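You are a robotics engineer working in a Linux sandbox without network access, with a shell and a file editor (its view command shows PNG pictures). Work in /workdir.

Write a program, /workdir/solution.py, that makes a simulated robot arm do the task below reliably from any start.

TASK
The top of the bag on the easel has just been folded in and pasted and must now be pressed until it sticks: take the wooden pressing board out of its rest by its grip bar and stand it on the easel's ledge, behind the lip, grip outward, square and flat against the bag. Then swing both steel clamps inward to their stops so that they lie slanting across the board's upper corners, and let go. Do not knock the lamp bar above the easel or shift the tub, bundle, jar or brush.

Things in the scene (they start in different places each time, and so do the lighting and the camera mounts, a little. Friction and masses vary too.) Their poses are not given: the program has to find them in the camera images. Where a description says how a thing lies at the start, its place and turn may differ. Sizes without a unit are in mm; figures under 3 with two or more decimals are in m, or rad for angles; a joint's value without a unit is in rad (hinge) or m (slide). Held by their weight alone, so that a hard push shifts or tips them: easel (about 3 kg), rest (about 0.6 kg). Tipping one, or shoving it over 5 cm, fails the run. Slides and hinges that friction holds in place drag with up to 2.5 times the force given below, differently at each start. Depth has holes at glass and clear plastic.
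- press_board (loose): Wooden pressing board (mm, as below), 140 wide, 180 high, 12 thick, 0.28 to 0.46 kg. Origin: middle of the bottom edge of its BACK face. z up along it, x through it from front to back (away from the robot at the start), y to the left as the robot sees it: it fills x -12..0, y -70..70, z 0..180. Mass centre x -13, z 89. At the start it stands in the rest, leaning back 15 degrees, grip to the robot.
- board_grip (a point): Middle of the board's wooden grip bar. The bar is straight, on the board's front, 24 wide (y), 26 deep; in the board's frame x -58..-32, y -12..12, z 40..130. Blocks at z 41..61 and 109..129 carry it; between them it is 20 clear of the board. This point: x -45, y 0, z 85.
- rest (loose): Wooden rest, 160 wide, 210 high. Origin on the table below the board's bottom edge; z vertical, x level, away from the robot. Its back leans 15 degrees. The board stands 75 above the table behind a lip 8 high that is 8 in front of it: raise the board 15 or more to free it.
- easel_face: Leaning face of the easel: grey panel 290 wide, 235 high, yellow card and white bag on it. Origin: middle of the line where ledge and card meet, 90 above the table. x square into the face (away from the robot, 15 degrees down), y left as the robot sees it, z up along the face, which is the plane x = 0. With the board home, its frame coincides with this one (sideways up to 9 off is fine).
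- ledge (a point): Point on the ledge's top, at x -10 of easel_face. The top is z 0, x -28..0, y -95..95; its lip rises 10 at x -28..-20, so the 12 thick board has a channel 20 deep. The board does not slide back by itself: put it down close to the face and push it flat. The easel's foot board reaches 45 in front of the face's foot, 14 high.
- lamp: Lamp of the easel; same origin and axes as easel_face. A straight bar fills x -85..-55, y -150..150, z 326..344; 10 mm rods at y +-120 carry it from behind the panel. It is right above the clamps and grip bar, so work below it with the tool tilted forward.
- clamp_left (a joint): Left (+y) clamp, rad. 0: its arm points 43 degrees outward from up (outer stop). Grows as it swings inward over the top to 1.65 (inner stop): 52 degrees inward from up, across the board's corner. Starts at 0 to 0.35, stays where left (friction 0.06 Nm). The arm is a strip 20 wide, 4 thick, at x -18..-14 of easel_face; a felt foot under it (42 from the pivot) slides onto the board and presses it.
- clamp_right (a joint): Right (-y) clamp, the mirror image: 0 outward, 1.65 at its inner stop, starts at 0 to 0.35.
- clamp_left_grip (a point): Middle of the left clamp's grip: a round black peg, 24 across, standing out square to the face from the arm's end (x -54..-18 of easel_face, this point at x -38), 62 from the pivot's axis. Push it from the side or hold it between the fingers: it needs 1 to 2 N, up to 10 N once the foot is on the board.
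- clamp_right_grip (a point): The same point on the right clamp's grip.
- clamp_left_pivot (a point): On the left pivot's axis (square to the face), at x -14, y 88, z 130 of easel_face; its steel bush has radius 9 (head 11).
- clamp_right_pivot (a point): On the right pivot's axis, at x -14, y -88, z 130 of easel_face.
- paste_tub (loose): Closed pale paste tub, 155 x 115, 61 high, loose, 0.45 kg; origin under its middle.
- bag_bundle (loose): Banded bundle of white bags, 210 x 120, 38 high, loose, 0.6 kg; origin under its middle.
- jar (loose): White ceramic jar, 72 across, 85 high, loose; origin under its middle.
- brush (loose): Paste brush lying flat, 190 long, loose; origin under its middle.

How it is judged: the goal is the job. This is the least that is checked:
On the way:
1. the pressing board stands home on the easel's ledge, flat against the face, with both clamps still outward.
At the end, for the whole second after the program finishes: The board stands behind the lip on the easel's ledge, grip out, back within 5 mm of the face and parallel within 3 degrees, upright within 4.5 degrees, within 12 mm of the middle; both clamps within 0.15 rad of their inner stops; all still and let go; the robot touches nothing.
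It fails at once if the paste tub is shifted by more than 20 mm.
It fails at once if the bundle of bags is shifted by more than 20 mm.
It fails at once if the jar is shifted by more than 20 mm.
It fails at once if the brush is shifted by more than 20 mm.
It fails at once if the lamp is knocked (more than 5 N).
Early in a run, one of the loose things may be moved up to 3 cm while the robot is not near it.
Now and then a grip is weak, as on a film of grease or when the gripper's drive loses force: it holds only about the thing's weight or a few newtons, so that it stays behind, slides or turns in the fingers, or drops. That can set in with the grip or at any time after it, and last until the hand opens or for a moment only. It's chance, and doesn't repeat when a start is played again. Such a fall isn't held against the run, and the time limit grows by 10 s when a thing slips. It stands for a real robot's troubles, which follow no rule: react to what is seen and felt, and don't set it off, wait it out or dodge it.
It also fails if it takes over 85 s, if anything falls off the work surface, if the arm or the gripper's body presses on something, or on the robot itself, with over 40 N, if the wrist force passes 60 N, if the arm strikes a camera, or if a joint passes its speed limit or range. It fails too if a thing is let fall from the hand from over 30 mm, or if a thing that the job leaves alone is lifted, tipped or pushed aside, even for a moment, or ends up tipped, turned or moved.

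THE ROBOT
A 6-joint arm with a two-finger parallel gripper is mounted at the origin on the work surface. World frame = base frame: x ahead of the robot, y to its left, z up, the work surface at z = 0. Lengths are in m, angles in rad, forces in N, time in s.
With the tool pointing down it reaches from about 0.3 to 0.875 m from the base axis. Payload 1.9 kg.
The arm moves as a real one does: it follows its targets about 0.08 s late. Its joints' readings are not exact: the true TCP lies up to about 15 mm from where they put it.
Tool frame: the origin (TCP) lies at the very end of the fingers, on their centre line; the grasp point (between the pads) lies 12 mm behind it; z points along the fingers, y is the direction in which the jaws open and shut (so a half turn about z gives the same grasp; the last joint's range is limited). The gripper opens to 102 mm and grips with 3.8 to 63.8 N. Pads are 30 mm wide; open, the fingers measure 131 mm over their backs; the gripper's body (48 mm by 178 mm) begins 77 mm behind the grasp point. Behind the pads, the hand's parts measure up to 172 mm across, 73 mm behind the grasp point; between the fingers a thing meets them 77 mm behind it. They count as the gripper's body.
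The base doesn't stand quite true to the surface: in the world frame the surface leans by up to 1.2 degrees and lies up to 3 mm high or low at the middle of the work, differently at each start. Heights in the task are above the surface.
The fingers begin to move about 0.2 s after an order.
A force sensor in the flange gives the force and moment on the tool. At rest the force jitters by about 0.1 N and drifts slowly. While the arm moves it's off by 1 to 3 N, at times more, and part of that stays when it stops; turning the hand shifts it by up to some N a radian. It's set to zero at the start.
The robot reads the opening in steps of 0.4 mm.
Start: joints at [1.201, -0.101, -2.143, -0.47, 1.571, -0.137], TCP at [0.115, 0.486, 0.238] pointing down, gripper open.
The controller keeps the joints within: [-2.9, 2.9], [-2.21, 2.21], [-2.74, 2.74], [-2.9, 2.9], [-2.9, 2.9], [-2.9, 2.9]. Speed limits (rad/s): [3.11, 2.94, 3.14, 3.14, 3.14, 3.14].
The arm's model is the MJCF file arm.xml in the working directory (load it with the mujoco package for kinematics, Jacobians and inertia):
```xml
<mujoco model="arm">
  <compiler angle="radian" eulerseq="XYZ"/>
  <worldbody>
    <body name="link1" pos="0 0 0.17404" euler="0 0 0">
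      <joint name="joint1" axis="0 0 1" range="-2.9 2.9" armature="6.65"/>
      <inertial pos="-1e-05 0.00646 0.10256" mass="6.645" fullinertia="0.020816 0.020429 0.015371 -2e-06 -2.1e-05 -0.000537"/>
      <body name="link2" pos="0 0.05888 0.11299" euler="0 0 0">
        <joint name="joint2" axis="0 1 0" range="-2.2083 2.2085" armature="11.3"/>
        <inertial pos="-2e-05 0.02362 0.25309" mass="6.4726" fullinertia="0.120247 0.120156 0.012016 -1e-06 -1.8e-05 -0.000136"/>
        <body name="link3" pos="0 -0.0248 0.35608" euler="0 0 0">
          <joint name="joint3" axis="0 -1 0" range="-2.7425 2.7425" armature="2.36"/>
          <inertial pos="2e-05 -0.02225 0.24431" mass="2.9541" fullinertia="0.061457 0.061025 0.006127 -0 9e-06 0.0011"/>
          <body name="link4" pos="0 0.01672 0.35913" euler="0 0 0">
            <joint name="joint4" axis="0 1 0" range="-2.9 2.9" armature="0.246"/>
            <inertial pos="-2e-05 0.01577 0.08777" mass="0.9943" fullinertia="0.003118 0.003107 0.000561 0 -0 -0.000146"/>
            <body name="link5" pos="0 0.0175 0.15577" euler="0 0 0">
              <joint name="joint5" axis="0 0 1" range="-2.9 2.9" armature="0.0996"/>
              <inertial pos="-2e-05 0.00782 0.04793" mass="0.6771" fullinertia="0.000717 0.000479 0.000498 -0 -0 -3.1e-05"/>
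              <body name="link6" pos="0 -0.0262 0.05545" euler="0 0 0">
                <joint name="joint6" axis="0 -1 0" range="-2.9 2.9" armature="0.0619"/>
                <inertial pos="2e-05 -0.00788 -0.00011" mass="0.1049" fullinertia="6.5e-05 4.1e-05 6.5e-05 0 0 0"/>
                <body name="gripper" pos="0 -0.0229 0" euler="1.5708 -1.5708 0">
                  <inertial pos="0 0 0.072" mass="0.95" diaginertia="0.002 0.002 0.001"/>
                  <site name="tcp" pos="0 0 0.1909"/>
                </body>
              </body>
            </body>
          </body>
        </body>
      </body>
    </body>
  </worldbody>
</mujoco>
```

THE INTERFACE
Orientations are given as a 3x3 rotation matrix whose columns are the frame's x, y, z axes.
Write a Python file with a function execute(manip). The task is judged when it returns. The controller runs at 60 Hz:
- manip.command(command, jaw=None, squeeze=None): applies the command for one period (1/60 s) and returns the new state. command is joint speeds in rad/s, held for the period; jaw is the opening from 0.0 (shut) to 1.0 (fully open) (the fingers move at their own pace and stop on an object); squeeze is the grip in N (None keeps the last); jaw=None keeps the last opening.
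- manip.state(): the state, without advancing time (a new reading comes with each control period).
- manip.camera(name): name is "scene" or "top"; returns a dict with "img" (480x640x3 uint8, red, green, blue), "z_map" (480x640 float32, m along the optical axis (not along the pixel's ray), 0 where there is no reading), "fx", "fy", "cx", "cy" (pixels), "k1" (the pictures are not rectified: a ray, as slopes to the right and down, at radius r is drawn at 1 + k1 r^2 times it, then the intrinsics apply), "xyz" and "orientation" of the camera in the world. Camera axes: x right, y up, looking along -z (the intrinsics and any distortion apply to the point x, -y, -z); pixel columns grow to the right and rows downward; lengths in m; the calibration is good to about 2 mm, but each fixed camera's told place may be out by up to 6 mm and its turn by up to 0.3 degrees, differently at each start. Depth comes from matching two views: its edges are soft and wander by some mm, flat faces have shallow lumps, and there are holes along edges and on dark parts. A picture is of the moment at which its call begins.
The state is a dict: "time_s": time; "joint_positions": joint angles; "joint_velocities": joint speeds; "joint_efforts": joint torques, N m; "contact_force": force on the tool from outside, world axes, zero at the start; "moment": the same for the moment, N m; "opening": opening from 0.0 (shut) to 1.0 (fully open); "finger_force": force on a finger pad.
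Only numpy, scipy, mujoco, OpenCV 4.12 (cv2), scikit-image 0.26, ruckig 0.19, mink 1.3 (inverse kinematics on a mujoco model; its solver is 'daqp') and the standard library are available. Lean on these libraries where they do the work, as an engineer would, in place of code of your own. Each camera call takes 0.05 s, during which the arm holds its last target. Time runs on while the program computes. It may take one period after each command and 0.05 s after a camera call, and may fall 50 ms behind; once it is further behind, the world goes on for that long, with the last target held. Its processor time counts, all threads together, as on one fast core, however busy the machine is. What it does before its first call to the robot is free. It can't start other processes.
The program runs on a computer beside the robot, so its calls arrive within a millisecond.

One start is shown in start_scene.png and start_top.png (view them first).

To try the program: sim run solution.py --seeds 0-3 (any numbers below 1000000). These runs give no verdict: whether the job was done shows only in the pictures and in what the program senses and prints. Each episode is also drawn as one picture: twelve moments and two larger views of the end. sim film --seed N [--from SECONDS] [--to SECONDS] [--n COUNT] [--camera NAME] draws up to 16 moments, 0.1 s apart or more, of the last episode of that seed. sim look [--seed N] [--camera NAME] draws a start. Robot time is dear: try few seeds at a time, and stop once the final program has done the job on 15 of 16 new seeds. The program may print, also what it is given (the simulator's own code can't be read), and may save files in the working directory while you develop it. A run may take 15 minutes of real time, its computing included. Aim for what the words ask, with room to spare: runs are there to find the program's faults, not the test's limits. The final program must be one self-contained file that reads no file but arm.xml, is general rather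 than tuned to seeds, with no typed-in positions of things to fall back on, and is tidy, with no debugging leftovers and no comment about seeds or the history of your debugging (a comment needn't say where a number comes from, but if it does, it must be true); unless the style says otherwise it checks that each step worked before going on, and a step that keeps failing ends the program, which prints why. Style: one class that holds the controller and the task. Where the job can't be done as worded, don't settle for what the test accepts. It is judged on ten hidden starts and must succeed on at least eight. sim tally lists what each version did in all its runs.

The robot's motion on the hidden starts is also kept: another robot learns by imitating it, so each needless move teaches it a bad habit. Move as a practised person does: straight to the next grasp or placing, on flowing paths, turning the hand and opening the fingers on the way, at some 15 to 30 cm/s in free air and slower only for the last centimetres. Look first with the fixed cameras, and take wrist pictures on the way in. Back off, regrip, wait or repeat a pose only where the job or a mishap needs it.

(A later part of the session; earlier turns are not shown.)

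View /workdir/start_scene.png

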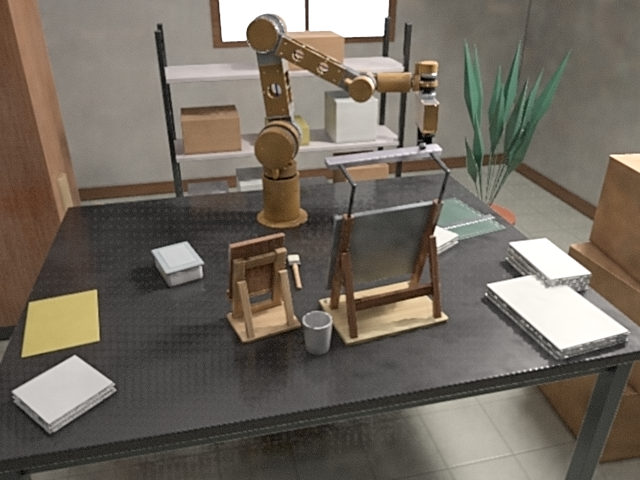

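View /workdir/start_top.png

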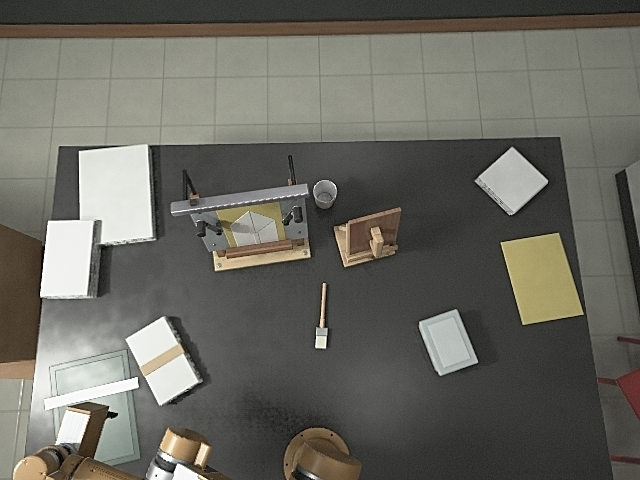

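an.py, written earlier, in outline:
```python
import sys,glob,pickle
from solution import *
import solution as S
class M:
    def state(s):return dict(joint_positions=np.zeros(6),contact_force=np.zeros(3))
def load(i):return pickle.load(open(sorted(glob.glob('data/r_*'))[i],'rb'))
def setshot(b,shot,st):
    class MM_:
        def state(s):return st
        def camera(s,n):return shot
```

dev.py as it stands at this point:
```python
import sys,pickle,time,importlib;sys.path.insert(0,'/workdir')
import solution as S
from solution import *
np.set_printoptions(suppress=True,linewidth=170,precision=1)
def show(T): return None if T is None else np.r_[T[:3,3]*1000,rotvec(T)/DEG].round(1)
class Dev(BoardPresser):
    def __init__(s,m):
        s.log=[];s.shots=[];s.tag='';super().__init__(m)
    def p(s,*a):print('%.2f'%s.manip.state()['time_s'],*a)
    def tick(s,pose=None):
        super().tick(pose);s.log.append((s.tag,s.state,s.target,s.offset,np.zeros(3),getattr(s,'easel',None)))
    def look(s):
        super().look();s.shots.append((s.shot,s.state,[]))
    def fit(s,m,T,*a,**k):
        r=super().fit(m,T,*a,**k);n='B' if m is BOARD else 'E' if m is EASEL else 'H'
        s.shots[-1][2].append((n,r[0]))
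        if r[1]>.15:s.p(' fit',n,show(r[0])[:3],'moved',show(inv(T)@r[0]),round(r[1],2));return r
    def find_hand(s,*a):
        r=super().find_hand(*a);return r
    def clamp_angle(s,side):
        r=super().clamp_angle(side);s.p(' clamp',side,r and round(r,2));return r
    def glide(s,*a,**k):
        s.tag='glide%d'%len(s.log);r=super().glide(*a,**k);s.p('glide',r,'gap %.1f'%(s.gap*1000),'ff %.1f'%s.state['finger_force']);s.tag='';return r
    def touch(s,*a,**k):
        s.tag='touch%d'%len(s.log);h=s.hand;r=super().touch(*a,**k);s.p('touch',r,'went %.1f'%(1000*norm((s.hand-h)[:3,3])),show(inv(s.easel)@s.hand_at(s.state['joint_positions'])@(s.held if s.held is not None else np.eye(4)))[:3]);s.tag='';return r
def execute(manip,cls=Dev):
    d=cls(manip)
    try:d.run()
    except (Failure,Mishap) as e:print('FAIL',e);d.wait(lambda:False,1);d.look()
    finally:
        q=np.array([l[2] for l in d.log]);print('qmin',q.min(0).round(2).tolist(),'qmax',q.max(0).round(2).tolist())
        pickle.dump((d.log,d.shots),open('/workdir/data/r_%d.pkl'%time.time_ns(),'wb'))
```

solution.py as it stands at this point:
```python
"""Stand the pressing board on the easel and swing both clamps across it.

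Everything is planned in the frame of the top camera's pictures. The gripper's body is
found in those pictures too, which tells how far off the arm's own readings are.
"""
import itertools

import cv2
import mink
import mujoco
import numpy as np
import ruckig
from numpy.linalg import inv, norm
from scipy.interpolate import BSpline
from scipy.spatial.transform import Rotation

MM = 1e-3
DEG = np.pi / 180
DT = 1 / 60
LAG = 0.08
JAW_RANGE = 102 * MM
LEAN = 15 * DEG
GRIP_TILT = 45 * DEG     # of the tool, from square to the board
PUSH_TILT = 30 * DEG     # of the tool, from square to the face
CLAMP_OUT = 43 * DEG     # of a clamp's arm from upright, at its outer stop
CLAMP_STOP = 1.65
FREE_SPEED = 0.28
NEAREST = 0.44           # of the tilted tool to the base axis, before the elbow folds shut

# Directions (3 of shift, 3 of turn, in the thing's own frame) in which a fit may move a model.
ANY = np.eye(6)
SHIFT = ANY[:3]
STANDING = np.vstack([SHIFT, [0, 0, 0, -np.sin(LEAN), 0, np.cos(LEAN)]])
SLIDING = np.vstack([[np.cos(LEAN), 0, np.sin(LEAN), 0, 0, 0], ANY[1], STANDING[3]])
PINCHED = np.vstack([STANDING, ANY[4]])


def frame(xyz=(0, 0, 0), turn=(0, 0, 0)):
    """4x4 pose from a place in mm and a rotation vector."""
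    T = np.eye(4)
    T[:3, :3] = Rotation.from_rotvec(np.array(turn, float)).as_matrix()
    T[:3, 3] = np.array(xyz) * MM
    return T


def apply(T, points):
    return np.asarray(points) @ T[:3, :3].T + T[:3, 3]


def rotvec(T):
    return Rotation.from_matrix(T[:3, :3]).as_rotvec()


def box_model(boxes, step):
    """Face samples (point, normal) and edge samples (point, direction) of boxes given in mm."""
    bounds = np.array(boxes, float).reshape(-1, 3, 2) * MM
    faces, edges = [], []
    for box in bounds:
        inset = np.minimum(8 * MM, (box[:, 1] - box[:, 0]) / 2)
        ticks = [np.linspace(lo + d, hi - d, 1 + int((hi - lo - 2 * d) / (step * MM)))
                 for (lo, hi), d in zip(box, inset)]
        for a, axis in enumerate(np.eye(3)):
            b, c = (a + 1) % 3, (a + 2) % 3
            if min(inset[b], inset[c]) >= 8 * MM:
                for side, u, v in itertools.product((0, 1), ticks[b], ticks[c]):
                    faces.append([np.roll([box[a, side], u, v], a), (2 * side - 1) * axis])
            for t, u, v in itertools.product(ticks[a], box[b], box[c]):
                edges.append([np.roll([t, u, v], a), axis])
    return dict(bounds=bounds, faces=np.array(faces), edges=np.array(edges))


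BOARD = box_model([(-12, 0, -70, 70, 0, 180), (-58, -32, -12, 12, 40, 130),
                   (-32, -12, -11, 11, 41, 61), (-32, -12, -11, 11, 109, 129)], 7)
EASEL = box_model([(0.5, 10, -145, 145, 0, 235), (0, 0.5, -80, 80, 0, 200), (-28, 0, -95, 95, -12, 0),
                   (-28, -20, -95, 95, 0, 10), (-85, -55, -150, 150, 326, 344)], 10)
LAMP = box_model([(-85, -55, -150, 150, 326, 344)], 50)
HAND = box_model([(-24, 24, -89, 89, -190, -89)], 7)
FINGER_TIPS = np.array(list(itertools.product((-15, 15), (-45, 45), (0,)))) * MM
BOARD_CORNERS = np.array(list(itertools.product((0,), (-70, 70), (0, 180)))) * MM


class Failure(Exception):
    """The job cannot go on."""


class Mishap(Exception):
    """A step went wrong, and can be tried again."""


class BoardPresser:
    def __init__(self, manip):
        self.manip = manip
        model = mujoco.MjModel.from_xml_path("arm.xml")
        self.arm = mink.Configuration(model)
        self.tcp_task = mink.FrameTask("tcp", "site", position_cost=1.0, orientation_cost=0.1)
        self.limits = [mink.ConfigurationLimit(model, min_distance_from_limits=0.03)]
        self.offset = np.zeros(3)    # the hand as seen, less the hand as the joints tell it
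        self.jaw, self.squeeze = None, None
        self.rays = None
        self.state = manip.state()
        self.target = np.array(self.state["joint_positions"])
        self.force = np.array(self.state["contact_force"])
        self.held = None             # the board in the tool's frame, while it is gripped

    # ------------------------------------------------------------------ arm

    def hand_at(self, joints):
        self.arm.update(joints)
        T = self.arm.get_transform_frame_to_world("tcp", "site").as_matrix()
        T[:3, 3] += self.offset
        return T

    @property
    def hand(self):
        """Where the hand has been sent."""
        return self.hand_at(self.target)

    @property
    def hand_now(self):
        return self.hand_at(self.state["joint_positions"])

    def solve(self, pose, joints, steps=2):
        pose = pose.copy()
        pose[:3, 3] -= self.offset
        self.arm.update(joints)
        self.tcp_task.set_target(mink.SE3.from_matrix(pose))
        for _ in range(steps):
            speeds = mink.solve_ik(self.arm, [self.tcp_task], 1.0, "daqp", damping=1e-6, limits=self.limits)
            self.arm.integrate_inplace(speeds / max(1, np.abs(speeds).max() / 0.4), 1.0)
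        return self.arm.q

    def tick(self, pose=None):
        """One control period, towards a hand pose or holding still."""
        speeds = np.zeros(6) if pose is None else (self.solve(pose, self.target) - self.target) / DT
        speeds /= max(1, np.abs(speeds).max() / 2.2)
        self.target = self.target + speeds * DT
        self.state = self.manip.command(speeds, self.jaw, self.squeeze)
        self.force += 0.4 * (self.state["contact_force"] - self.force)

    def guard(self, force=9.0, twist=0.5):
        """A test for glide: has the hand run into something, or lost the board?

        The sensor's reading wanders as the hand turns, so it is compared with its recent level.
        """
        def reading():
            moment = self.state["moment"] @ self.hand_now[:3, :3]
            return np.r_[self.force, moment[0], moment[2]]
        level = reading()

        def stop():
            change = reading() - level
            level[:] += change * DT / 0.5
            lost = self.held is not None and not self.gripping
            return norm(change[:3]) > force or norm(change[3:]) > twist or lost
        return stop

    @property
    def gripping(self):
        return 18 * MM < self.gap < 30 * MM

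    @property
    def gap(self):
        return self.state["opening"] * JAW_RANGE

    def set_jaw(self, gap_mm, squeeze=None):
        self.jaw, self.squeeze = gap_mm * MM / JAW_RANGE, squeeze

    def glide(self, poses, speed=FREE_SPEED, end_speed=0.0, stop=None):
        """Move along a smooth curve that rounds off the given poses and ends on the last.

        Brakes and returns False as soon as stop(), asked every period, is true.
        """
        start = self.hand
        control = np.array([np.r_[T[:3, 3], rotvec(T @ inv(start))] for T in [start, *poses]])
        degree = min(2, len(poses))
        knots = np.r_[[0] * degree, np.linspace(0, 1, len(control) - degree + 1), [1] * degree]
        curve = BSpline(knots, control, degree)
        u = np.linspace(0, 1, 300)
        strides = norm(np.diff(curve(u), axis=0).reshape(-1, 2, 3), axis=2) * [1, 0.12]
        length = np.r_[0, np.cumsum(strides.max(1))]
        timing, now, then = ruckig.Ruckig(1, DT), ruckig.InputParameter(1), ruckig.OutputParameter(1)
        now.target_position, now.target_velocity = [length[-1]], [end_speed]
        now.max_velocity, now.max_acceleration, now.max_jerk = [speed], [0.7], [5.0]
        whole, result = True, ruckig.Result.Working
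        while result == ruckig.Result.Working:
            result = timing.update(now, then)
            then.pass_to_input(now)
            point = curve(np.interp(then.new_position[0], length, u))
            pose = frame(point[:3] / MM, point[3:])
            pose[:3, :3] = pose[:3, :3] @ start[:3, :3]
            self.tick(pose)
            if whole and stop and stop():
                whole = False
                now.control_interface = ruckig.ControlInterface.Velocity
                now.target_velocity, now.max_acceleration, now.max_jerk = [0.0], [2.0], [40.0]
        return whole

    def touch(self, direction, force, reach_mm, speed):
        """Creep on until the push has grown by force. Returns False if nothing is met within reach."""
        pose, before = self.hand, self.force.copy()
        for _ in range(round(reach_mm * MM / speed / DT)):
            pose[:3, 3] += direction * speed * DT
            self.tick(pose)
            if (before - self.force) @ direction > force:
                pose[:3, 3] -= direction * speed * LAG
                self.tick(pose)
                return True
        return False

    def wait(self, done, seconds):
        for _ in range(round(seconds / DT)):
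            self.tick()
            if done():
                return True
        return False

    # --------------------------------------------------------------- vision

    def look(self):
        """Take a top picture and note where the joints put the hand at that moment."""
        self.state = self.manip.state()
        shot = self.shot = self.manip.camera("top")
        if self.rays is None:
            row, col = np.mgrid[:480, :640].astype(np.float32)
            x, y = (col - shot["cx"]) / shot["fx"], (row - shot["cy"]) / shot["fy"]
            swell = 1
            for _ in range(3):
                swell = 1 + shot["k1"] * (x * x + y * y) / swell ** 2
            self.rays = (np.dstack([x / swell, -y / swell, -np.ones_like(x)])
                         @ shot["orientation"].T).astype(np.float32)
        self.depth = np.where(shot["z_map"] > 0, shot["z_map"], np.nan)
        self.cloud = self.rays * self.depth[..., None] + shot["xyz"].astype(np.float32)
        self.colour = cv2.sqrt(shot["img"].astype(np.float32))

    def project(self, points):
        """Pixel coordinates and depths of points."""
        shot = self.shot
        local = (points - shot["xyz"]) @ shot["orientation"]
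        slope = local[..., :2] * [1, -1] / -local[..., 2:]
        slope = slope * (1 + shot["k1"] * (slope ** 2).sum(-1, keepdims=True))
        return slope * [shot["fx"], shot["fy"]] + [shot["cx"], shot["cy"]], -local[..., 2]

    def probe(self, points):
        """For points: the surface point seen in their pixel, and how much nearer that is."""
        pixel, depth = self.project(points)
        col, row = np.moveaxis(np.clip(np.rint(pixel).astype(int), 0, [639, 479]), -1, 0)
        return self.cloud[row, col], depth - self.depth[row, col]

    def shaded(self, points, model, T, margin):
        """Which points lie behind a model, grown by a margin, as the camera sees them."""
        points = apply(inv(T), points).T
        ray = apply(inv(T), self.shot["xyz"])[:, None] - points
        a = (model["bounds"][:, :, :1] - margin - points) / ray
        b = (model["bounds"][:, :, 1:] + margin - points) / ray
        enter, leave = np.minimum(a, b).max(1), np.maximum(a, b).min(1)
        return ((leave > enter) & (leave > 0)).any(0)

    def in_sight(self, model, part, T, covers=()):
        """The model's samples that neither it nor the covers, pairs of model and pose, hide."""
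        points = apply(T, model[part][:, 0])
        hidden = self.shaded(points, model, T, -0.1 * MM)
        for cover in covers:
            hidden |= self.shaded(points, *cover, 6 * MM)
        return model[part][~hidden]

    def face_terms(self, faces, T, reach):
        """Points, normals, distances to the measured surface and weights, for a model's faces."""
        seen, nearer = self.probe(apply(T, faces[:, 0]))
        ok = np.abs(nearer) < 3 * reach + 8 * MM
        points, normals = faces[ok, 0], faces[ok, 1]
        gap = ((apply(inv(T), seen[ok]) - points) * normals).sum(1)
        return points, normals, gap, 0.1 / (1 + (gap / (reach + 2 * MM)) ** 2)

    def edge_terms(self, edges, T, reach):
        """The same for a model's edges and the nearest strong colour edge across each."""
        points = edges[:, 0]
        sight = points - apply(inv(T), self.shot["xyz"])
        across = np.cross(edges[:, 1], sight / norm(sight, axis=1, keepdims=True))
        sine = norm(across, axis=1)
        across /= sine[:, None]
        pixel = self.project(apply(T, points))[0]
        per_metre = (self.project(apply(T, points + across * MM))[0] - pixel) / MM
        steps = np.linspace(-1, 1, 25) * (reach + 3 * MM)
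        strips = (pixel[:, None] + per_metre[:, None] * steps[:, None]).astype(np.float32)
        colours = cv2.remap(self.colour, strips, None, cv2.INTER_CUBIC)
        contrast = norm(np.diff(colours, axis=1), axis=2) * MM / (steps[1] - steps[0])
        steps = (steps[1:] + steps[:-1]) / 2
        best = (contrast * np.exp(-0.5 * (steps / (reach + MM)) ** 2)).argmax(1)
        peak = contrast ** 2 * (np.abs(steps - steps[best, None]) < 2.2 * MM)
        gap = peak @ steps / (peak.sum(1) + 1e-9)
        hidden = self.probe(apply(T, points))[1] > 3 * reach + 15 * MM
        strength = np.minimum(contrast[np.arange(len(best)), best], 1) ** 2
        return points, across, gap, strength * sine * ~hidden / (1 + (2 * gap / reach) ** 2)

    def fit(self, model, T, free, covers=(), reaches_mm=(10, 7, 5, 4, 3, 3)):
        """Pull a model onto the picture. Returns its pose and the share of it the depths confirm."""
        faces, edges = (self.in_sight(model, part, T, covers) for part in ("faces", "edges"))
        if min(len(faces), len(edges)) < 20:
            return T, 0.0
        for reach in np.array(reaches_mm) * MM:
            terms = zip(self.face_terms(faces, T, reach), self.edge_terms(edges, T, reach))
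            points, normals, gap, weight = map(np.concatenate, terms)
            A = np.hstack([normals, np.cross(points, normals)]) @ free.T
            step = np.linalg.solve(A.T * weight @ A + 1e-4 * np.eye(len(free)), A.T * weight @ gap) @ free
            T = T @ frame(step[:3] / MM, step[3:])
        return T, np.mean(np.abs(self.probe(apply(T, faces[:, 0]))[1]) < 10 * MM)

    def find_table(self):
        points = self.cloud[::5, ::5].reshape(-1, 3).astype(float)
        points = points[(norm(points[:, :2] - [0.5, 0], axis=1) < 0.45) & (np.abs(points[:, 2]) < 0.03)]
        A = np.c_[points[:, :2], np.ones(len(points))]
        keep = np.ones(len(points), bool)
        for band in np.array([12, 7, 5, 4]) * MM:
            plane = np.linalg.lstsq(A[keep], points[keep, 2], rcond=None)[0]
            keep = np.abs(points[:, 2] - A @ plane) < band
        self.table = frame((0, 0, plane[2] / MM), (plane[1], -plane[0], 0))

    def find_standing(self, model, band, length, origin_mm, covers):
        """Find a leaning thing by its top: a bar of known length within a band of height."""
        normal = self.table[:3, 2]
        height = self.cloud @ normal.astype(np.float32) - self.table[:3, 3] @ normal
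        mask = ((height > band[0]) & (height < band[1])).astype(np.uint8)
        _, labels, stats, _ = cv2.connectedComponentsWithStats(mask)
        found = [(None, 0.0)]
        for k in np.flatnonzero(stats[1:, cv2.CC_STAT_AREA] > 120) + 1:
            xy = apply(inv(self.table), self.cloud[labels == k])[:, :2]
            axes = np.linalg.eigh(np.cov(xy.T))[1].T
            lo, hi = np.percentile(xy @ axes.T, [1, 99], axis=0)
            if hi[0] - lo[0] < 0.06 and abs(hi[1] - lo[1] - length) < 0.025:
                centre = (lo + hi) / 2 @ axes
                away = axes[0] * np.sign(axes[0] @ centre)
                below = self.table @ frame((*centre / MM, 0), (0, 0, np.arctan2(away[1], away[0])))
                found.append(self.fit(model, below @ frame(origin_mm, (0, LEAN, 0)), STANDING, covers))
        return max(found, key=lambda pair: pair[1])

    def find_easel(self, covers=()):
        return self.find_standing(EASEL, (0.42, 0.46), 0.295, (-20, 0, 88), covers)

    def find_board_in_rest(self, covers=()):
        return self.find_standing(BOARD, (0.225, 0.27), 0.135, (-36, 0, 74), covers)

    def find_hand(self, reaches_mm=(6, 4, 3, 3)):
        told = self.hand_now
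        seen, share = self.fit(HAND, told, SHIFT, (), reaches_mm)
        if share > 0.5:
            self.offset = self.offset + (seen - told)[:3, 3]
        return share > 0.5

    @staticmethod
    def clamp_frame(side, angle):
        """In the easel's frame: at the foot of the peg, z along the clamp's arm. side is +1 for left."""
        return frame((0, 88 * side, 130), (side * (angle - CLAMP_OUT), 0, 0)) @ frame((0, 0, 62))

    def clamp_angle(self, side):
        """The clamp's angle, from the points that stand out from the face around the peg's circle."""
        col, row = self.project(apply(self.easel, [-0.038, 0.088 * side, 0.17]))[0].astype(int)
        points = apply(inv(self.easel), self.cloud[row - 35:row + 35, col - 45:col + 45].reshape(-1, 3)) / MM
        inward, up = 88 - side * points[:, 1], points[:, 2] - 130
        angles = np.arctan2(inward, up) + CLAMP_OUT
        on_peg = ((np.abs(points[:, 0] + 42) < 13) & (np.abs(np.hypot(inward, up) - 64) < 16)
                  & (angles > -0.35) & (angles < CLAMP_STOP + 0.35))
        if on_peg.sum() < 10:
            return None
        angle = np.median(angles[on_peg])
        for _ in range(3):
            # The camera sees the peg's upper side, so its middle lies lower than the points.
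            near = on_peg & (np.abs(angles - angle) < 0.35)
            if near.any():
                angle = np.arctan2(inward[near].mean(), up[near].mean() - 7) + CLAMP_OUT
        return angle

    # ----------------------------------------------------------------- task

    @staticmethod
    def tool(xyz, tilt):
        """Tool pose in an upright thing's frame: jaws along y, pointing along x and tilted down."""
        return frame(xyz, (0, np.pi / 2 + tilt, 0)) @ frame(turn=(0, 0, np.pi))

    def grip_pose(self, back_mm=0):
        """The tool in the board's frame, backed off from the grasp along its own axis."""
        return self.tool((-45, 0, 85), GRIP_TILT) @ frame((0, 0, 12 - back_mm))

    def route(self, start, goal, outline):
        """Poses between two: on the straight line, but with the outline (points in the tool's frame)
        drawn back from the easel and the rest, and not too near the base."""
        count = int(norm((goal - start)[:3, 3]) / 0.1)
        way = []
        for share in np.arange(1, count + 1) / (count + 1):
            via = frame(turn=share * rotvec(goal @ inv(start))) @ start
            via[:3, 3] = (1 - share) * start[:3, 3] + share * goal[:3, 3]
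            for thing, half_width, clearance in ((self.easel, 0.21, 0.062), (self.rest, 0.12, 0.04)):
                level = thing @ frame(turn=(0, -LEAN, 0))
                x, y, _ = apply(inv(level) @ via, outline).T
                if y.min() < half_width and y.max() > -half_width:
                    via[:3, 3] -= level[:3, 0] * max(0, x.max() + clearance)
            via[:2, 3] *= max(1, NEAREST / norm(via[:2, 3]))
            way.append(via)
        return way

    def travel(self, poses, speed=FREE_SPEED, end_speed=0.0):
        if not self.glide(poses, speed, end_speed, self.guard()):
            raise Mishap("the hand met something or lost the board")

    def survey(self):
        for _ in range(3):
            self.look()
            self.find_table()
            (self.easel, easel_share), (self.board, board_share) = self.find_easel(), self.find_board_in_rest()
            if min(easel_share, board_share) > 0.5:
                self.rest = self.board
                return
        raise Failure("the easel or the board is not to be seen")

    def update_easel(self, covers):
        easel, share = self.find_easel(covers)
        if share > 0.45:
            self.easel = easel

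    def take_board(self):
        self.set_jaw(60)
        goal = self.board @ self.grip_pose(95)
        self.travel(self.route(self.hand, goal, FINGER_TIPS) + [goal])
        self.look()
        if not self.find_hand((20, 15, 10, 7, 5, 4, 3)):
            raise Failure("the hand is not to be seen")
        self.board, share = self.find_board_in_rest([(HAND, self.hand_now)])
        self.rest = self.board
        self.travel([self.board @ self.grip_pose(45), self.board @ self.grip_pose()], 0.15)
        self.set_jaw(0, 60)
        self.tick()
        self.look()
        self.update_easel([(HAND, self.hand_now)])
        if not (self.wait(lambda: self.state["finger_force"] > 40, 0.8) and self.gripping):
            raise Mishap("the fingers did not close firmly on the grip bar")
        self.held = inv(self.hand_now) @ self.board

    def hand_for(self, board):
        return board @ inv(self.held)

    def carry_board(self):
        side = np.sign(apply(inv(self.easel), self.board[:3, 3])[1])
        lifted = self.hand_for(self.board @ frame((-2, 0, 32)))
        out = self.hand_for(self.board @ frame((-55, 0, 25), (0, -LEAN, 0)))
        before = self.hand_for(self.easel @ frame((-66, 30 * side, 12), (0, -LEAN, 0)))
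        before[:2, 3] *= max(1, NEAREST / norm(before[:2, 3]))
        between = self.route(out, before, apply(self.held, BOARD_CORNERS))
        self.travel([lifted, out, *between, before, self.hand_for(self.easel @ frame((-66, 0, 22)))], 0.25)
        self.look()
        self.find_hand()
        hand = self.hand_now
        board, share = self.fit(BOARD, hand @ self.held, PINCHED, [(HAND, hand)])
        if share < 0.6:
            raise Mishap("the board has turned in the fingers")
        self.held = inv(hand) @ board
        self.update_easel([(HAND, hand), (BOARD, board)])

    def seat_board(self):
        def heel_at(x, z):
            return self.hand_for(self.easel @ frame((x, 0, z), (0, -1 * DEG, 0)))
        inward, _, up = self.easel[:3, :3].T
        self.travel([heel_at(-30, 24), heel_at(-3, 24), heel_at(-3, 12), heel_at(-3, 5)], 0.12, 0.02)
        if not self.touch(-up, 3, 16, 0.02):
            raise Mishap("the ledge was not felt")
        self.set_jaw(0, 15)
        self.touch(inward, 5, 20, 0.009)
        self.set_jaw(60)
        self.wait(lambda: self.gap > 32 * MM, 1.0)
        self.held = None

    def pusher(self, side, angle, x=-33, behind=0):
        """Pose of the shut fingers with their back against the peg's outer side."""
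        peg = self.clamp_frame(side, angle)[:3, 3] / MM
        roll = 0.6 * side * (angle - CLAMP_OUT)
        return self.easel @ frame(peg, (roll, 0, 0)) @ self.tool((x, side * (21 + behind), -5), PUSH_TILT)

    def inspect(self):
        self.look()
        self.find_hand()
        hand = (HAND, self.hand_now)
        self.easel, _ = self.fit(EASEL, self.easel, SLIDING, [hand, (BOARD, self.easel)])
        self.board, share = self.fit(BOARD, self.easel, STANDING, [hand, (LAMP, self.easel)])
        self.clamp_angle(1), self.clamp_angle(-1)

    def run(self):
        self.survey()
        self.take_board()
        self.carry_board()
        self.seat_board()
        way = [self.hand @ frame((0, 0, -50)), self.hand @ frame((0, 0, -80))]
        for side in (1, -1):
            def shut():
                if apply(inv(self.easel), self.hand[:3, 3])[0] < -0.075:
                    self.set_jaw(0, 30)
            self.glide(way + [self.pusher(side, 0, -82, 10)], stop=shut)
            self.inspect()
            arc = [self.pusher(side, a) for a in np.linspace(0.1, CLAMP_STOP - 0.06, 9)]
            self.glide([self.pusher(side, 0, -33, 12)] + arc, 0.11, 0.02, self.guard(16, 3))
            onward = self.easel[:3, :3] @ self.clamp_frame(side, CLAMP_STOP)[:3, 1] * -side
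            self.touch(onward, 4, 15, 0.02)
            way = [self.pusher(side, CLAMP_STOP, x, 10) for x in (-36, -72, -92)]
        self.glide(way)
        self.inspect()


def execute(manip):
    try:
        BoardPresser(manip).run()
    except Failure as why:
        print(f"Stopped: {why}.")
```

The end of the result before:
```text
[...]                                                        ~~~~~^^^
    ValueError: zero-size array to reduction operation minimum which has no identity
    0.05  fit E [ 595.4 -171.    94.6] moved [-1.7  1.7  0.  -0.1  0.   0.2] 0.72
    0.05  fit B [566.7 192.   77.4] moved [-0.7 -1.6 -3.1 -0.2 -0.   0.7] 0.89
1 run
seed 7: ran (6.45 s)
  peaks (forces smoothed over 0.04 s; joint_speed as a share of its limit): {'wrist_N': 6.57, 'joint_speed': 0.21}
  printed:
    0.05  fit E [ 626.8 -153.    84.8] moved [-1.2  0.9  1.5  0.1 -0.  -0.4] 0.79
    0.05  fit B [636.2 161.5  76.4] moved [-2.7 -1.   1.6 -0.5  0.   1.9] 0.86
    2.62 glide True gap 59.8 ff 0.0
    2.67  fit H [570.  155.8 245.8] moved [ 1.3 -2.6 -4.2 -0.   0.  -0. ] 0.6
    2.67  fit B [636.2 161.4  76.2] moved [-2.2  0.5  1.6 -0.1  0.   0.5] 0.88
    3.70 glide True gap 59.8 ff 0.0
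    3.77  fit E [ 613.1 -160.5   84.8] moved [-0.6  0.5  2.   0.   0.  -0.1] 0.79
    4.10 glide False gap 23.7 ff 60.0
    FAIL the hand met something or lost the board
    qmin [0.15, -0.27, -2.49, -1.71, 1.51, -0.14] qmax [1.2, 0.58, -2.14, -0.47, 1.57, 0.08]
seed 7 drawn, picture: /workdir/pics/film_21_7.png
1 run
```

```bash
cd /workdir; python - <<'E'
s=open('dev.py').read()
s=s.replace("round(r[1],2));return r","round(r[1],2))\n        return r");open('dev.py','w').write(s)
s=open('solution.py').read()
s=s.replace('''        level = reading()

        def stop():
            change = reading() - level
            level[:] += change * DT / 0.5
''','''        level, begun = reading(), self.state["time_s"]

        def stop():
            change = reading() - level
            if self.state["time_s"] - begun < 0.6:
                change[3:] = 0    # the side load of the last contact is still letting up
                level[3:] = reading()[3:]
            level[:] += change * DT / 0.5
''');open('solution.py','w').write(s)
E
cat > go.sh <<'E'
#!/bin/bash
# usage: go.sh prog seeds...
p=$1; shift
for s in "$@"; do sim run $p --seeds $s > log_$s.txt; f=$(ls data/r_* | tail -1); echo "== $(ls data/r_* | wc -l)"; grep -v -E "fit H|drawn|^1 run|printed" log_$s.txt; done
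E
chmod +x go.sh; ./go.sh dev.py 5 2 4 6 7 9 | grep -v -E "glide True|fit E"
```

```text
== 9
seed 5: ran (8.47 s)
  peaks (forces smoothed over 0.04 s; joint_speed as a share of its limit): {'wrist_N': 7.71, 'joint_speed': 0.7}
    0.05  fit B [602.6 226.7  77.2] moved [ 0.  -2.4  1.7  0.2  0.  -0.6] 0.84
    2.42  fit B [602.4 226.6  77.5] moved [-2.  -2.2  1.5  0.  -0.  -0. ] 0.86
    6.12 glide False gap 23.7 ff 59.9
    FAIL the hand met something or lost the board
    qmin [-0.64, -0.21, -2.71, -2.87, 1.16, -0.42] qmax [1.2, 0.91, -2.14, -0.47, 1.92, 0.55]
== 10
seed 2: ran (17.59 s, 0.06 s of it while the program computed)
  peaks (forces smoothed over 0.04 s; joint_speed as a share of its limit): {'wrist_N': 15.65, 'joint_speed': 0.7}
    0.05  fit B [577.5 191.   75.8] moved [-1.5 -1.9 -1.7 -0.2 -0.   0.7] 0.91
    2.42  fit B [577.4 190.8  75.8] moved [-0.8 -1.4 -1.6  0.  -0.  -0. ] 0.86
    6.18  fit B [ 576.  -179.4  136. ] moved [-2.6 -1.5 -2.3 -0.1  0.5  0.3] 0.89
    7.58 touch True went 7.4 [-2.3 -0.2 -1. ]
    8.10 touch True went 3.8 [ 1.4 -1.4 -0.4]
    9.77  fit B [ 632.8 -173.    85.4] moved [ 0.  -0.5 -1.7 -0.2 -0.   0.7] 0.91
    9.77  clamp 1 0.08
    9.77  clamp -1 0.09
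    11.97 touch True went 6.1 [-32.7  59.9 174.9]
    13.57  fit B [ 632.  -173.2   85.8] moved [-1.  -0.5 -1.6 -0.5 -0.   1.8] 0.79
    13.57  clamp 1 1.68
    13.57  clamp -1 0.08
    15.43 touch True went 0.3 [-32.  -61.4 178.8]
    16.23  fit B [ 631.8 -173.4   85.7] moved [-0.9 -0.9 -1.6 -0.6  0.   2.1] 0.69
    16.23  clamp 1 1.7
    16.23  clamp -1 1.67
    qmin [-0.88, -0.28, -2.61, -2.55, 1.37, -0.81] qmax [1.2, 0.72, -1.95, -0.47, 2.33, 0.28]
== 11
seed 4: ran (18.62 s, 0.07 s of it while the program computed)
  peaks (forces smoothed over 0.04 s; joint_speed as a share of its limit): {'wrist_N': 12.98, 'joint_speed': 0.68}
    0.05  fit B [614.9 220.9  76.2] moved [ 0.7 -1.8  0.4 -0.7  0.   2.6] 0.84
    2.48  fit B [614.7 220.4  76.5] moved [-0.9 -1.1  0.3 -0.3 -0.   1.1] 0.86
    6.78  fit B [ 519.2 -253.2  132.7] moved [-0.5 -0.5 -6.1  0.   0.9 -0.1] 0.79
    8.25 touch True went 8.7 [-2.4 -0.5 -2.6]
    8.87 touch True went 4.7 [ 2.  -1.3 -2.3]
    10.53  fit B [ 575.6 -241.7   90.1] moved [-0.6 -2.2 -2.8  0.3 -0.  -1. ] 0.89
    10.53  clamp 1 0.13
    10.53  clamp -1 0.2
    12.60 touch True went 3.7 [-32.4  61.4 175.8]
    14.20  fit B [ 576.1 -241.7   90.3] moved [ 0.  -2.1 -2.5  0.1 -0.  -0.3] 0.72
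    14.20  clamp 1 1.67
    14.20  clamp -1 0.24
    16.43 touch True went 6.4 [-33.5 -59.4 174.5]
    17.25  fit B [ 575.5 -241.1   89.6] moved [-0.7 -1.4 -3.3  0.3 -0.  -1. ] 0.64
    17.25  clamp 1 1.7
    17.25  clamp -1 1.73
    qmin [-0.97, -0.22, -2.71, -2.66, 1.34, -1.14] qmax [1.2, 0.77, -1.78, -0.47, 2.4, 0.28]
== 12
seed 6: ran (17.78 s, 0.05 s of it while the program computed)
  peaks (forces smoothed over 0.04 s; joint_speed as a share of its limit): {'wrist_N': 10.82, 'joint_speed': 0.7}
    0.05  fit B [566.7 192.   77.4] moved [-0.7 -1.6 -3.1 -0.2 -0.   0.7] 0.89
    2.40  fit B [566.9 191.6  77.3] moved [ 0.   1.1 -3.   0.   0.  -0. ] 0.84
    6.18  fit B [ 563.5 -178.6  145.3] moved [-3.7 -1.8 -0.8 -0.1  0.8  0.6] 0.88
    7.60 touch True went 7.7 [-2.3 -0.3 -1.2]
    8.08 touch True went 3.5 [ 1.  -1.3 -0.7]
    9.75  fit B [ 620.4 -173.4   98.4] moved [-0.1 -0.1  4.9  0.1  0.  -0.3] 0.91
    9.75  clamp 1 0.13
    9.75  clamp -1 0.18
    11.95 touch True went 6.1 [-32.7  60.  175.3]
    13.55  fit B [ 619.6 -173.    97.4] moved [-0.5  0.3  3.7 -0.1  0.   0.2] 0.79
    13.55  clamp 1 1.7
    13.55  clamp -1 0.16
    15.62 touch True went 3.4 [-33.2 -61.5 179. ]
    16.43  fit B [ 618.4 -173.    97.9] moved [-1.9 -0.2  3.9  0.2  0.  -0.8] 0.65
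    16.43  clamp 1 1.68
    16.43  clamp -1 1.66
    qmin [-0.87, -0.29, -2.6, -2.46, 1.4, -0.87] qmax [1.2, 0.67, -1.93, -0.47, 2.33, 0.23]
== 13
seed 7: ran (17.5 s, 0.07 s of it while the program computed)
  peaks (forces smoothed over 0.04 s; joint_speed as a share of its limit): {'wrist_N': 13.79, 'joint_speed': 0.7}
    0.05  fit B [636.2 161.5  76.4] moved [-2.7 -1.   1.6 -0.5  0.   1.9] 0.86
    2.67  fit B [636.2 161.4  76.2] moved [-2.2  0.5  1.6 -0.1  0.   0.5] 0.88
    6.22  fit B [ 558.2 -161.1  131.3] moved [-1.9 -1.  -3.  -0.   0.7  0. ] 0.9
    7.60 touch True went 7.4 [-2.3 -0.2 -0.7]
    8.03 touch True went 3.0 [ 0.8 -0.9  0.1]
    9.70  fit B [ 613.3 -160.8   85.2] moved [-0.2 -0.1  0.7  0.1 -0.  -0.3] 0.91
    9.70  clamp 1 0.21
    9.70  clamp -1 0.23
    11.90 touch True went 6.1 [-32.9  60.3 175.5]
    13.50  fit B [ 613.1 -160.9   84.3] moved [-0.2 -0.3 -0.2  0.2  0.  -0.6] 0.78
    13.50  clamp 1 1.67
    13.50  clamp -1 0.18
    15.33 touch True went 0.6 [-32.  -61.2 178.7]
    16.13  fit B [ 612.6 -160.9   85.1] moved [-1.1 -0.2  0.4  0.2 -0.  -0.7] 0.65
    16.13  clamp 1 1.67
    16.13  clamp -1 1.72
    qmin [-0.88, -0.27, -2.54, -2.44, 1.29, -0.73] qmax [1.2, 0.69, -2.07, -0.47, 2.31, 0.23]
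== 14
seed 9: ran (18.97 s, 0.05 s of it while the program computed)
  peaks (forces smoothed over 0.04 s; joint_speed as a share of its limit): {'wrist_N': 10.2, 'joint_speed': 0.7}
    0.05  fit B [599.7 116.5  70.4] moved [-1.7  0.8 -1.1  0.1  0.  -0.2] 0.84
    2.67  fit B [599.2 116.5  71.8] moved [-1.9  1.6  0.4  0.3 -0.  -1.3] 0.77
    6.28  fit B [ 518.3 -204.   138.1] moved [-1.5 -0.7 -0.3  0.1  0.3 -0.4] 0.84
    7.62 touch True went 5.7 [-2.5 -0.6  0.9]
    9.32 touch True went 14.4 [11.6 -0.6 -0.2]
    11.00  fit B [ 572.6 -195.1   82.8] moved [ 0.2 -2.2 -6.7  0.   0.  -0.2] 0.91
    11.00  clamp 1 0.28
    11.00  clamp -1 0.04
    13.08 touch True went 4.1 [-32.5  61.1 175.7]
    14.68  fit B [ 573.3 -195.5   87.1] moved [-0.5 -2.4 -2.4  0.1 -0.  -0.4] 0.76
    14.68  clamp 1 1.69
    14.68  clamp -1 0.08
    16.80 touch True went 4.4 [-33.3 -60.8 176.1]
    17.62  fit B [ 572.9 -194.2   85.1] moved [-0.2 -1.3 -4.5  0.2 -0.  -0.7] 0.62
    17.62  clamp 1 1.69
    17.62  clamp -1 1.65
    qmin [-0.95, -0.35, -2.71, -2.81, 1.5, -1.03] qmax [1.2, 0.87, -1.98, -0.47, 2.38, 0.02]
```

```bash
cd /workdir; grep -h "fit E" log_5.txt log_9.txt; python an.py 8 4.0 6.5 6;  python an.py 13 7.3 9.6 6; python an.py 8
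```

View /workdir/pics/a.png

```text
    0.05  fit E [ 528.8 -172.9   84.2] moved [-1.1 -2.   1.5  0.   0.  -0.1] 0.73
    3.52  fit E [ 528.9 -173.1   83.9] moved [-1.3 -2.2  1.1  0.   0.  -0.2] 0.74
    0.05  fit E [ 592.4 -200.2   87.7] moved [ 0.2 -0.7 -0.1  0.1 -0.  -0.2] 0.74
    3.73  fit E [ 573.7 -192.6   89.3] moved [-0.7 -0.9  1.2  0.  -0.  -0.1] 0.72
    6.28  fit E [ 574.  -192.9   89.3] moved [-0.5 -0.6  1.2  0.1 -0.  -0.2] 0.66
    11.00  fit E [ 574.  -192.7   89.3] moved [ 0.   0.2  0.   0.  -0.  -0.1] 0.54
    14.68  fit E [ 574.2 -193.    89.3] moved [ 0.2 -0.3  0.1  0.  -0.  -0.1] 0.61
    17.62  fit E [ 574.2 -192.7   89.3] moved [ 0.1  0.3  0.  -0.   0.   0. ] 0.65
4.07 glide220 [  1.9 406.3  76. ] [-1.6  0.   8.7] F [-2.2  1.8  4.4] M [ -1. 105.  -6.] 23.7 59.9
4.17 glide220 [ -0.4 405.8  86.9] [-9.1  1.6 10.1] F [-3.2  2.1  2.9] M [-0. 80. -5.] 23.7 59.9
4.27 glide220 [-12.1 405.7 105.1] [-19.2   4.1  -6.5] F [-3.8  1.7  0.2] M [ -8.  57. -12.] 23.7 59.9
4.37 glide220 [-35.4 408.7 109.5] [-19.6  -1.  -17. ] F [-3.2  1.6 -0.6] M [ 1. 86. -0.] 23.7 59.9
4.47 glide220 [-60.  406.6  97.2] [-11.5 -16.4  -8.8] F [ 2.7 -3.1  4.3] M [ 18. 145.  27.] 23.7 59.9
4.57 glide220 [-75.  389.3  85.6] [ -2.8 -23.2   1.3] F [ 1.6 -0.5  5.3] M [ 10. 161.   9.] 23.7 59.9
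4.67 glide220 [-79.9 363.9  84.6] [ -2.2 -22.5   1.4] F [-1.   0.8  4.8] M [  3. 140.  -0.] 23.7 59.9
4.77 glide220 [-83.5 337.5  87.6] [ -4.6 -20.2  -3. ] F [0.9 1.9 4.1] M [ -5. 128.  -7.] 23.7 59.9
4.87 glide220 [-89.6 312.6  87.4] [ -6.2 -19.1  -4.5] F [1.5 0.8 4.8] M [ -3. 138.  -3.] 23.7 59.9
4.97 glide220 [-97.6 289.   85.4] [ -7.5 -18.5  -4.8] F [0.7 0.3 5.2] M [  3. 135.  -0.] 23.7 59.9
5.07 glide220 [-107.  266.   83.] [ -7.  -18.8  -4.6] F [0.3 0.4 4.1] M [ -4. 138.  -4.] 23.7 59.9
5.17 glide220 [-115.5  242.9   80.6] [ -5.1 -19.8  -3.7] F [-0.7  1.5  3. ] M [ -3. 142.  -0.] 23.7 59.9
5.27 glide220 [-121.3  218.7   79. ] [ -2.2 -20.   -3.2] F [-0.3  1.3  5.9] M [ -1. 164.   2.] 23.7 59.9
5.37 glide220 [-123.6  193.6   81.6] [  0.1 -19.7  -6.2] F [1.3 0.9 2.8] M [ -3. 122.  -3.] 23.7 59.9
5.47 glide220 [-122.7  168.8   74.8] [  0.2 -19.9   0.6] F [-0.2  0.6  6.6] M [ -4. 160.  -1.] 23.7 59.9
5.57 glide220 [-121.2  143.    73. ] [  0.7 -19.2   2.8] F [-0.7  2.2  5.7] M [ -5. 158.  -5.] 23.7 59.9
5.67 glide220 [-119.9  118.1   75.5] [ -0.3 -19.4   0.5] F [0.  2.1 5. ] M [ -3. 146.   1.] 23.7 59.9
5.77 glide220 [-119.9   92.7   77.7] [  0.2 -19.2  -1.2] F [1.7 0.6 2.4] M [ -5. 136.   4.] 23.7 59.9
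5.87 glide220 [-118.5   66.5   73.9] [  2.7 -17.8   5.2] F [2.1 2.3 3.8] M [ -1. 155.   3.] 23.7 59.9
5.97 glide220 [-113.8   40.8   71.4] [ 4.  -9.1 12.2] F [8.5 2.1 6.8] M [ 18. 290.  53.] 23.7 59.9
6.07 glide220 [-109.    26.1   81. ] [ 2.3 -2.3  5.7] F [-0.4  4.2  2.9] M [-14. 124. -26.] 23.7 59.9
6.17  [-107.    20.8   90.6] [ 0.2 -0.5 -2.2] F [-2.8  2.3  7.1] M [ -7. 163.  -7.] 23.7 59.9
6.27  [-108.3   18.6  104.2] [  1.4   1.8 -15.8] F [0.7 1.  0.2] M [-10.  79.  -2.] 23.7 59.9
6.37  [-107.1   19.4   92.9] [ 0.2  0.9 -4.5] F [-1.4  1.6  4.9] M [ -4. 131.  -7.] 23.7 59.9
6.47  [-106.4   20.1   84.9] [-0.4  0.2  3.5] F [-1.4  1.9  4.8] M [ -4. 129.  -1.] 23.7 60.0
7.32 touch422 [-39.4   0.7  82.3] [-0.3  0.  -0.6] F [3.  2.6 5.7] M [-3. 93.  8.] 23.7 60.0
7.42 touch422 [-39.5   0.1  83.4] [-0.2  0.7 -3.8] F [3.2 3.  4.7] M [-2. 85.  7.] 23.7 60.0
7.52 touch422 [-39.6   0.2  81.4] [-0.1  0.6 -3.7] F [3.3 2.9 5.1] M [-2. 91. 10.] 23.7 60.0
7.62 touch422 [-39.4   0.3  79.1] [-0.3  0.4 -1.5] F [ 4.6  2.9 -0.1] M [21. 26. 13.] 23.7 59.9
7.72 touch445 [-39.2   0.3  78.8] [ 0.4  0.5 -1.2] F [2.9 1.6 0.8] M [45. 17. 25.] 24.1 15.0
7.82 touch445 [-38.9   0.   78.9] [ 1.   0.7 -1.3] F [3.7 1.5 2.2] M [35. 42. 23.] 24.1 15.0
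7.92 touch445 [-38.   -0.3  79.1] [ 1.   1.  -1.5] F [3.7 3.4 2.2] M [ 7. 32. -3.] 24.1 8.6
8.02 touch445 [-36.9  -0.2  78.9] [ 0.8  0.9 -1.3] F [4.6 3.7 2.3] M [ 6. 48. -1.] 24.1 8.5
8.12 touch445 [-35.9   0.   78.6] [ 0.7  0.7 -1. ] F [5.1 4.  2. ] M [ 4. 47. -5.] 24.1 8.5
8.22 touch445 [-35.    0.2  78.5] [ 0.7  0.6 -0.9] F [5.3 3.3 2. ] M [  3.  49. -10.] 24.1 8.5
8.32 touch445 [-34.    0.3  78.4] [ 0.6  0.5 -0.8] F [5.5 3.8 2.1] M [  1.  47. -10.] 24.1 8.5
8.42 touch445 [-33.1   0.4  78.3] [ 0.6  0.4 -0.7] F [5.3 3.5 2.3] M [  2.  49. -10.] 24.1 8.5
8.52 touch445 [-32.2   0.4  78.3] [ 0.6  0.4 -0.6] F [5.5 3.6 1.7] M [  2.  49. -11.] 24.1 8.5
8.62 touch445 [-31.2   0.5  78.1] [ 0.5  0.3 -0.5] F [5.3 2.8 1.7] M [  1.  49. -10.] 24.1 8.5
8.72 touch445 [-30.3   0.5  78.1] [ 0.5  0.2 -0.4] F [4.9 2.7 1.3] M [  2.  50. -10.] 24.1 8.5
8.82 touch445 [-29.4   0.5  78.1] [ 0.5  0.2 -0.5] F [4.9 3.2 1.7] M [ 2. 51. -8.] 24.1 8.5
8.92 touch445 [-28.5   0.5  78.3] [ 0.5  0.3 -0.6] F [4.3 3.2 1.7] M [ 3. 49. -4.] 24.1 8.5
9.02 touch445 [-27.6   0.5  78.3] [ 0.5  0.2 -0.7] F [4.6 3.  2.2] M [ 2. 49. -4.] 24.1 8.5
9.12 touch445 [-26.7   0.5  78.4] [ 0.5  0.3 -0.8] F [5.3 3.7 1.5] M [ 1. 49. -2.] 24.1 8.5
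9.22 touch445 [-25.8   0.4  78.4] [ 0.5  0.3 -0.8] F [5.4 3.7 0.7] M [-1. 51. -4.] 24.1 8.5
9.32 touch445 [-25.2   0.3  78.1] [-0.1  0.4 -0.5] F [15.4  0.1  1.3] M [ 34. 179.  32.] 24.1 10.9
9.42  [-25.1   0.3  77.8] [-0.2  0.4 -0.2] F [14.1  0.8  2.6] M [ 21. 181.  23.] 24.1 8.7
9.52  [-25.1   0.3  77.8] [-0.2  0.4 -0.2] F [14.4  0.9  2.4] M [ 20. 181.  23.] 24.1 8.5
```

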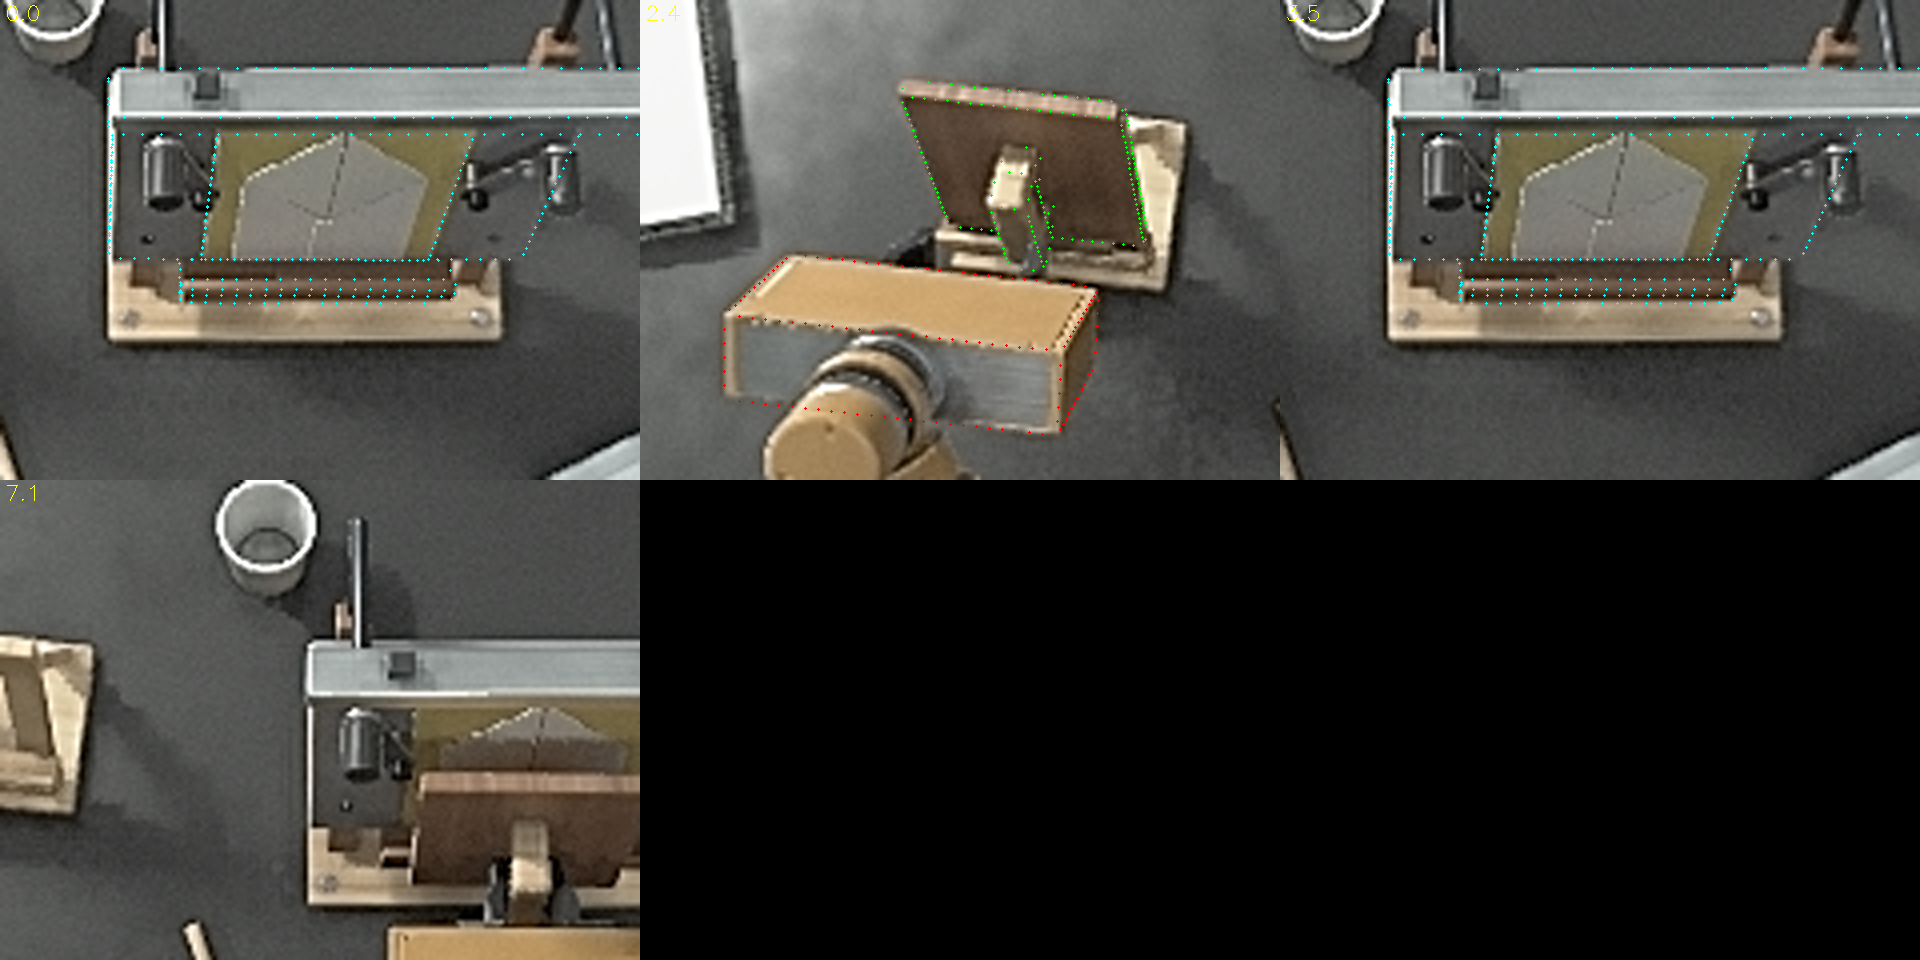

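```bash
cd /workdir; cat > t7.py <<'E'
from an import *
b=BoardPresser(M());np.set_printoptions(precision=2)
for pitch in (45,50,55,60,65,70):
  for z in (.2,.225,.25):
    q=np.array([0,.3,-2.2,-1.7,1.57,0])
    for r in np.arange(.56,.3,-.005):
        T=b.tool((r*1000,0,z*1000),pitch*DEG);qn=b.solve(T,q,20)
        if qn[2]<-2.68 or qn[3]<-2.6:break
        q=qn
    print(pitch,z,round(r+.005,3),q)
E
python t7.py
```

```text
45 0.2 0.48 [-0.22  0.62 -2.68 -2.5   1.73 -0.16]
45 0.225 0.49 [-0.21  0.46 -2.67 -2.33  1.72 -0.15]
45 0.25 0.495 [-0.21  0.31 -2.67 -2.18  1.72 -0.15]
50 0.2 0.485 [-0.21  0.44 -2.68 -2.24  1.7  -0.16]
50 0.225 0.49 [-0.2   0.29 -2.67 -2.08  1.7  -0.16]
50 0.25 0.49 [-0.2   0.14 -2.67 -1.93  1.7  -0.16]
55 0.2 0.485 [-0.2   0.28 -2.67 -1.98  1.68 -0.16]
55 0.225 0.485 [-0.2   0.13 -2.67 -1.83  1.68 -0.16]
55 0.25 0.48 [-0.2  -0.03 -2.67 -1.68  1.69 -0.17]
60 0.2 0.475 [-0.19  0.11 -2.67 -1.73  1.67 -0.17]
60 0.225 0.47 [-0.2  -0.04 -2.68 -1.58  1.67 -0.17]
60 0.25 0.465 [-0.2  -0.19 -2.67 -1.42  1.67 -0.17]
65 0.2 0.46 [-0.19 -0.04 -2.67 -1.49  1.65 -0.17]
65 0.225 0.45 [-0.2  -0.21 -2.68 -1.33  1.65 -0.18]
65 0.25 0.44 [-0.2  -0.37 -2.67 -1.16  1.66 -0.18]
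70 0.2 0.44 [-0.19 -0.2  -2.67 -1.24  1.64 -0.18]
70 0.225 0.425 [-0.2  -0.38 -2.67 -1.07  1.64 -0.19]
70 0.25 0.405 [-0.21 -0.57 -2.67 -0.87  1.64 -0.2 ]
```

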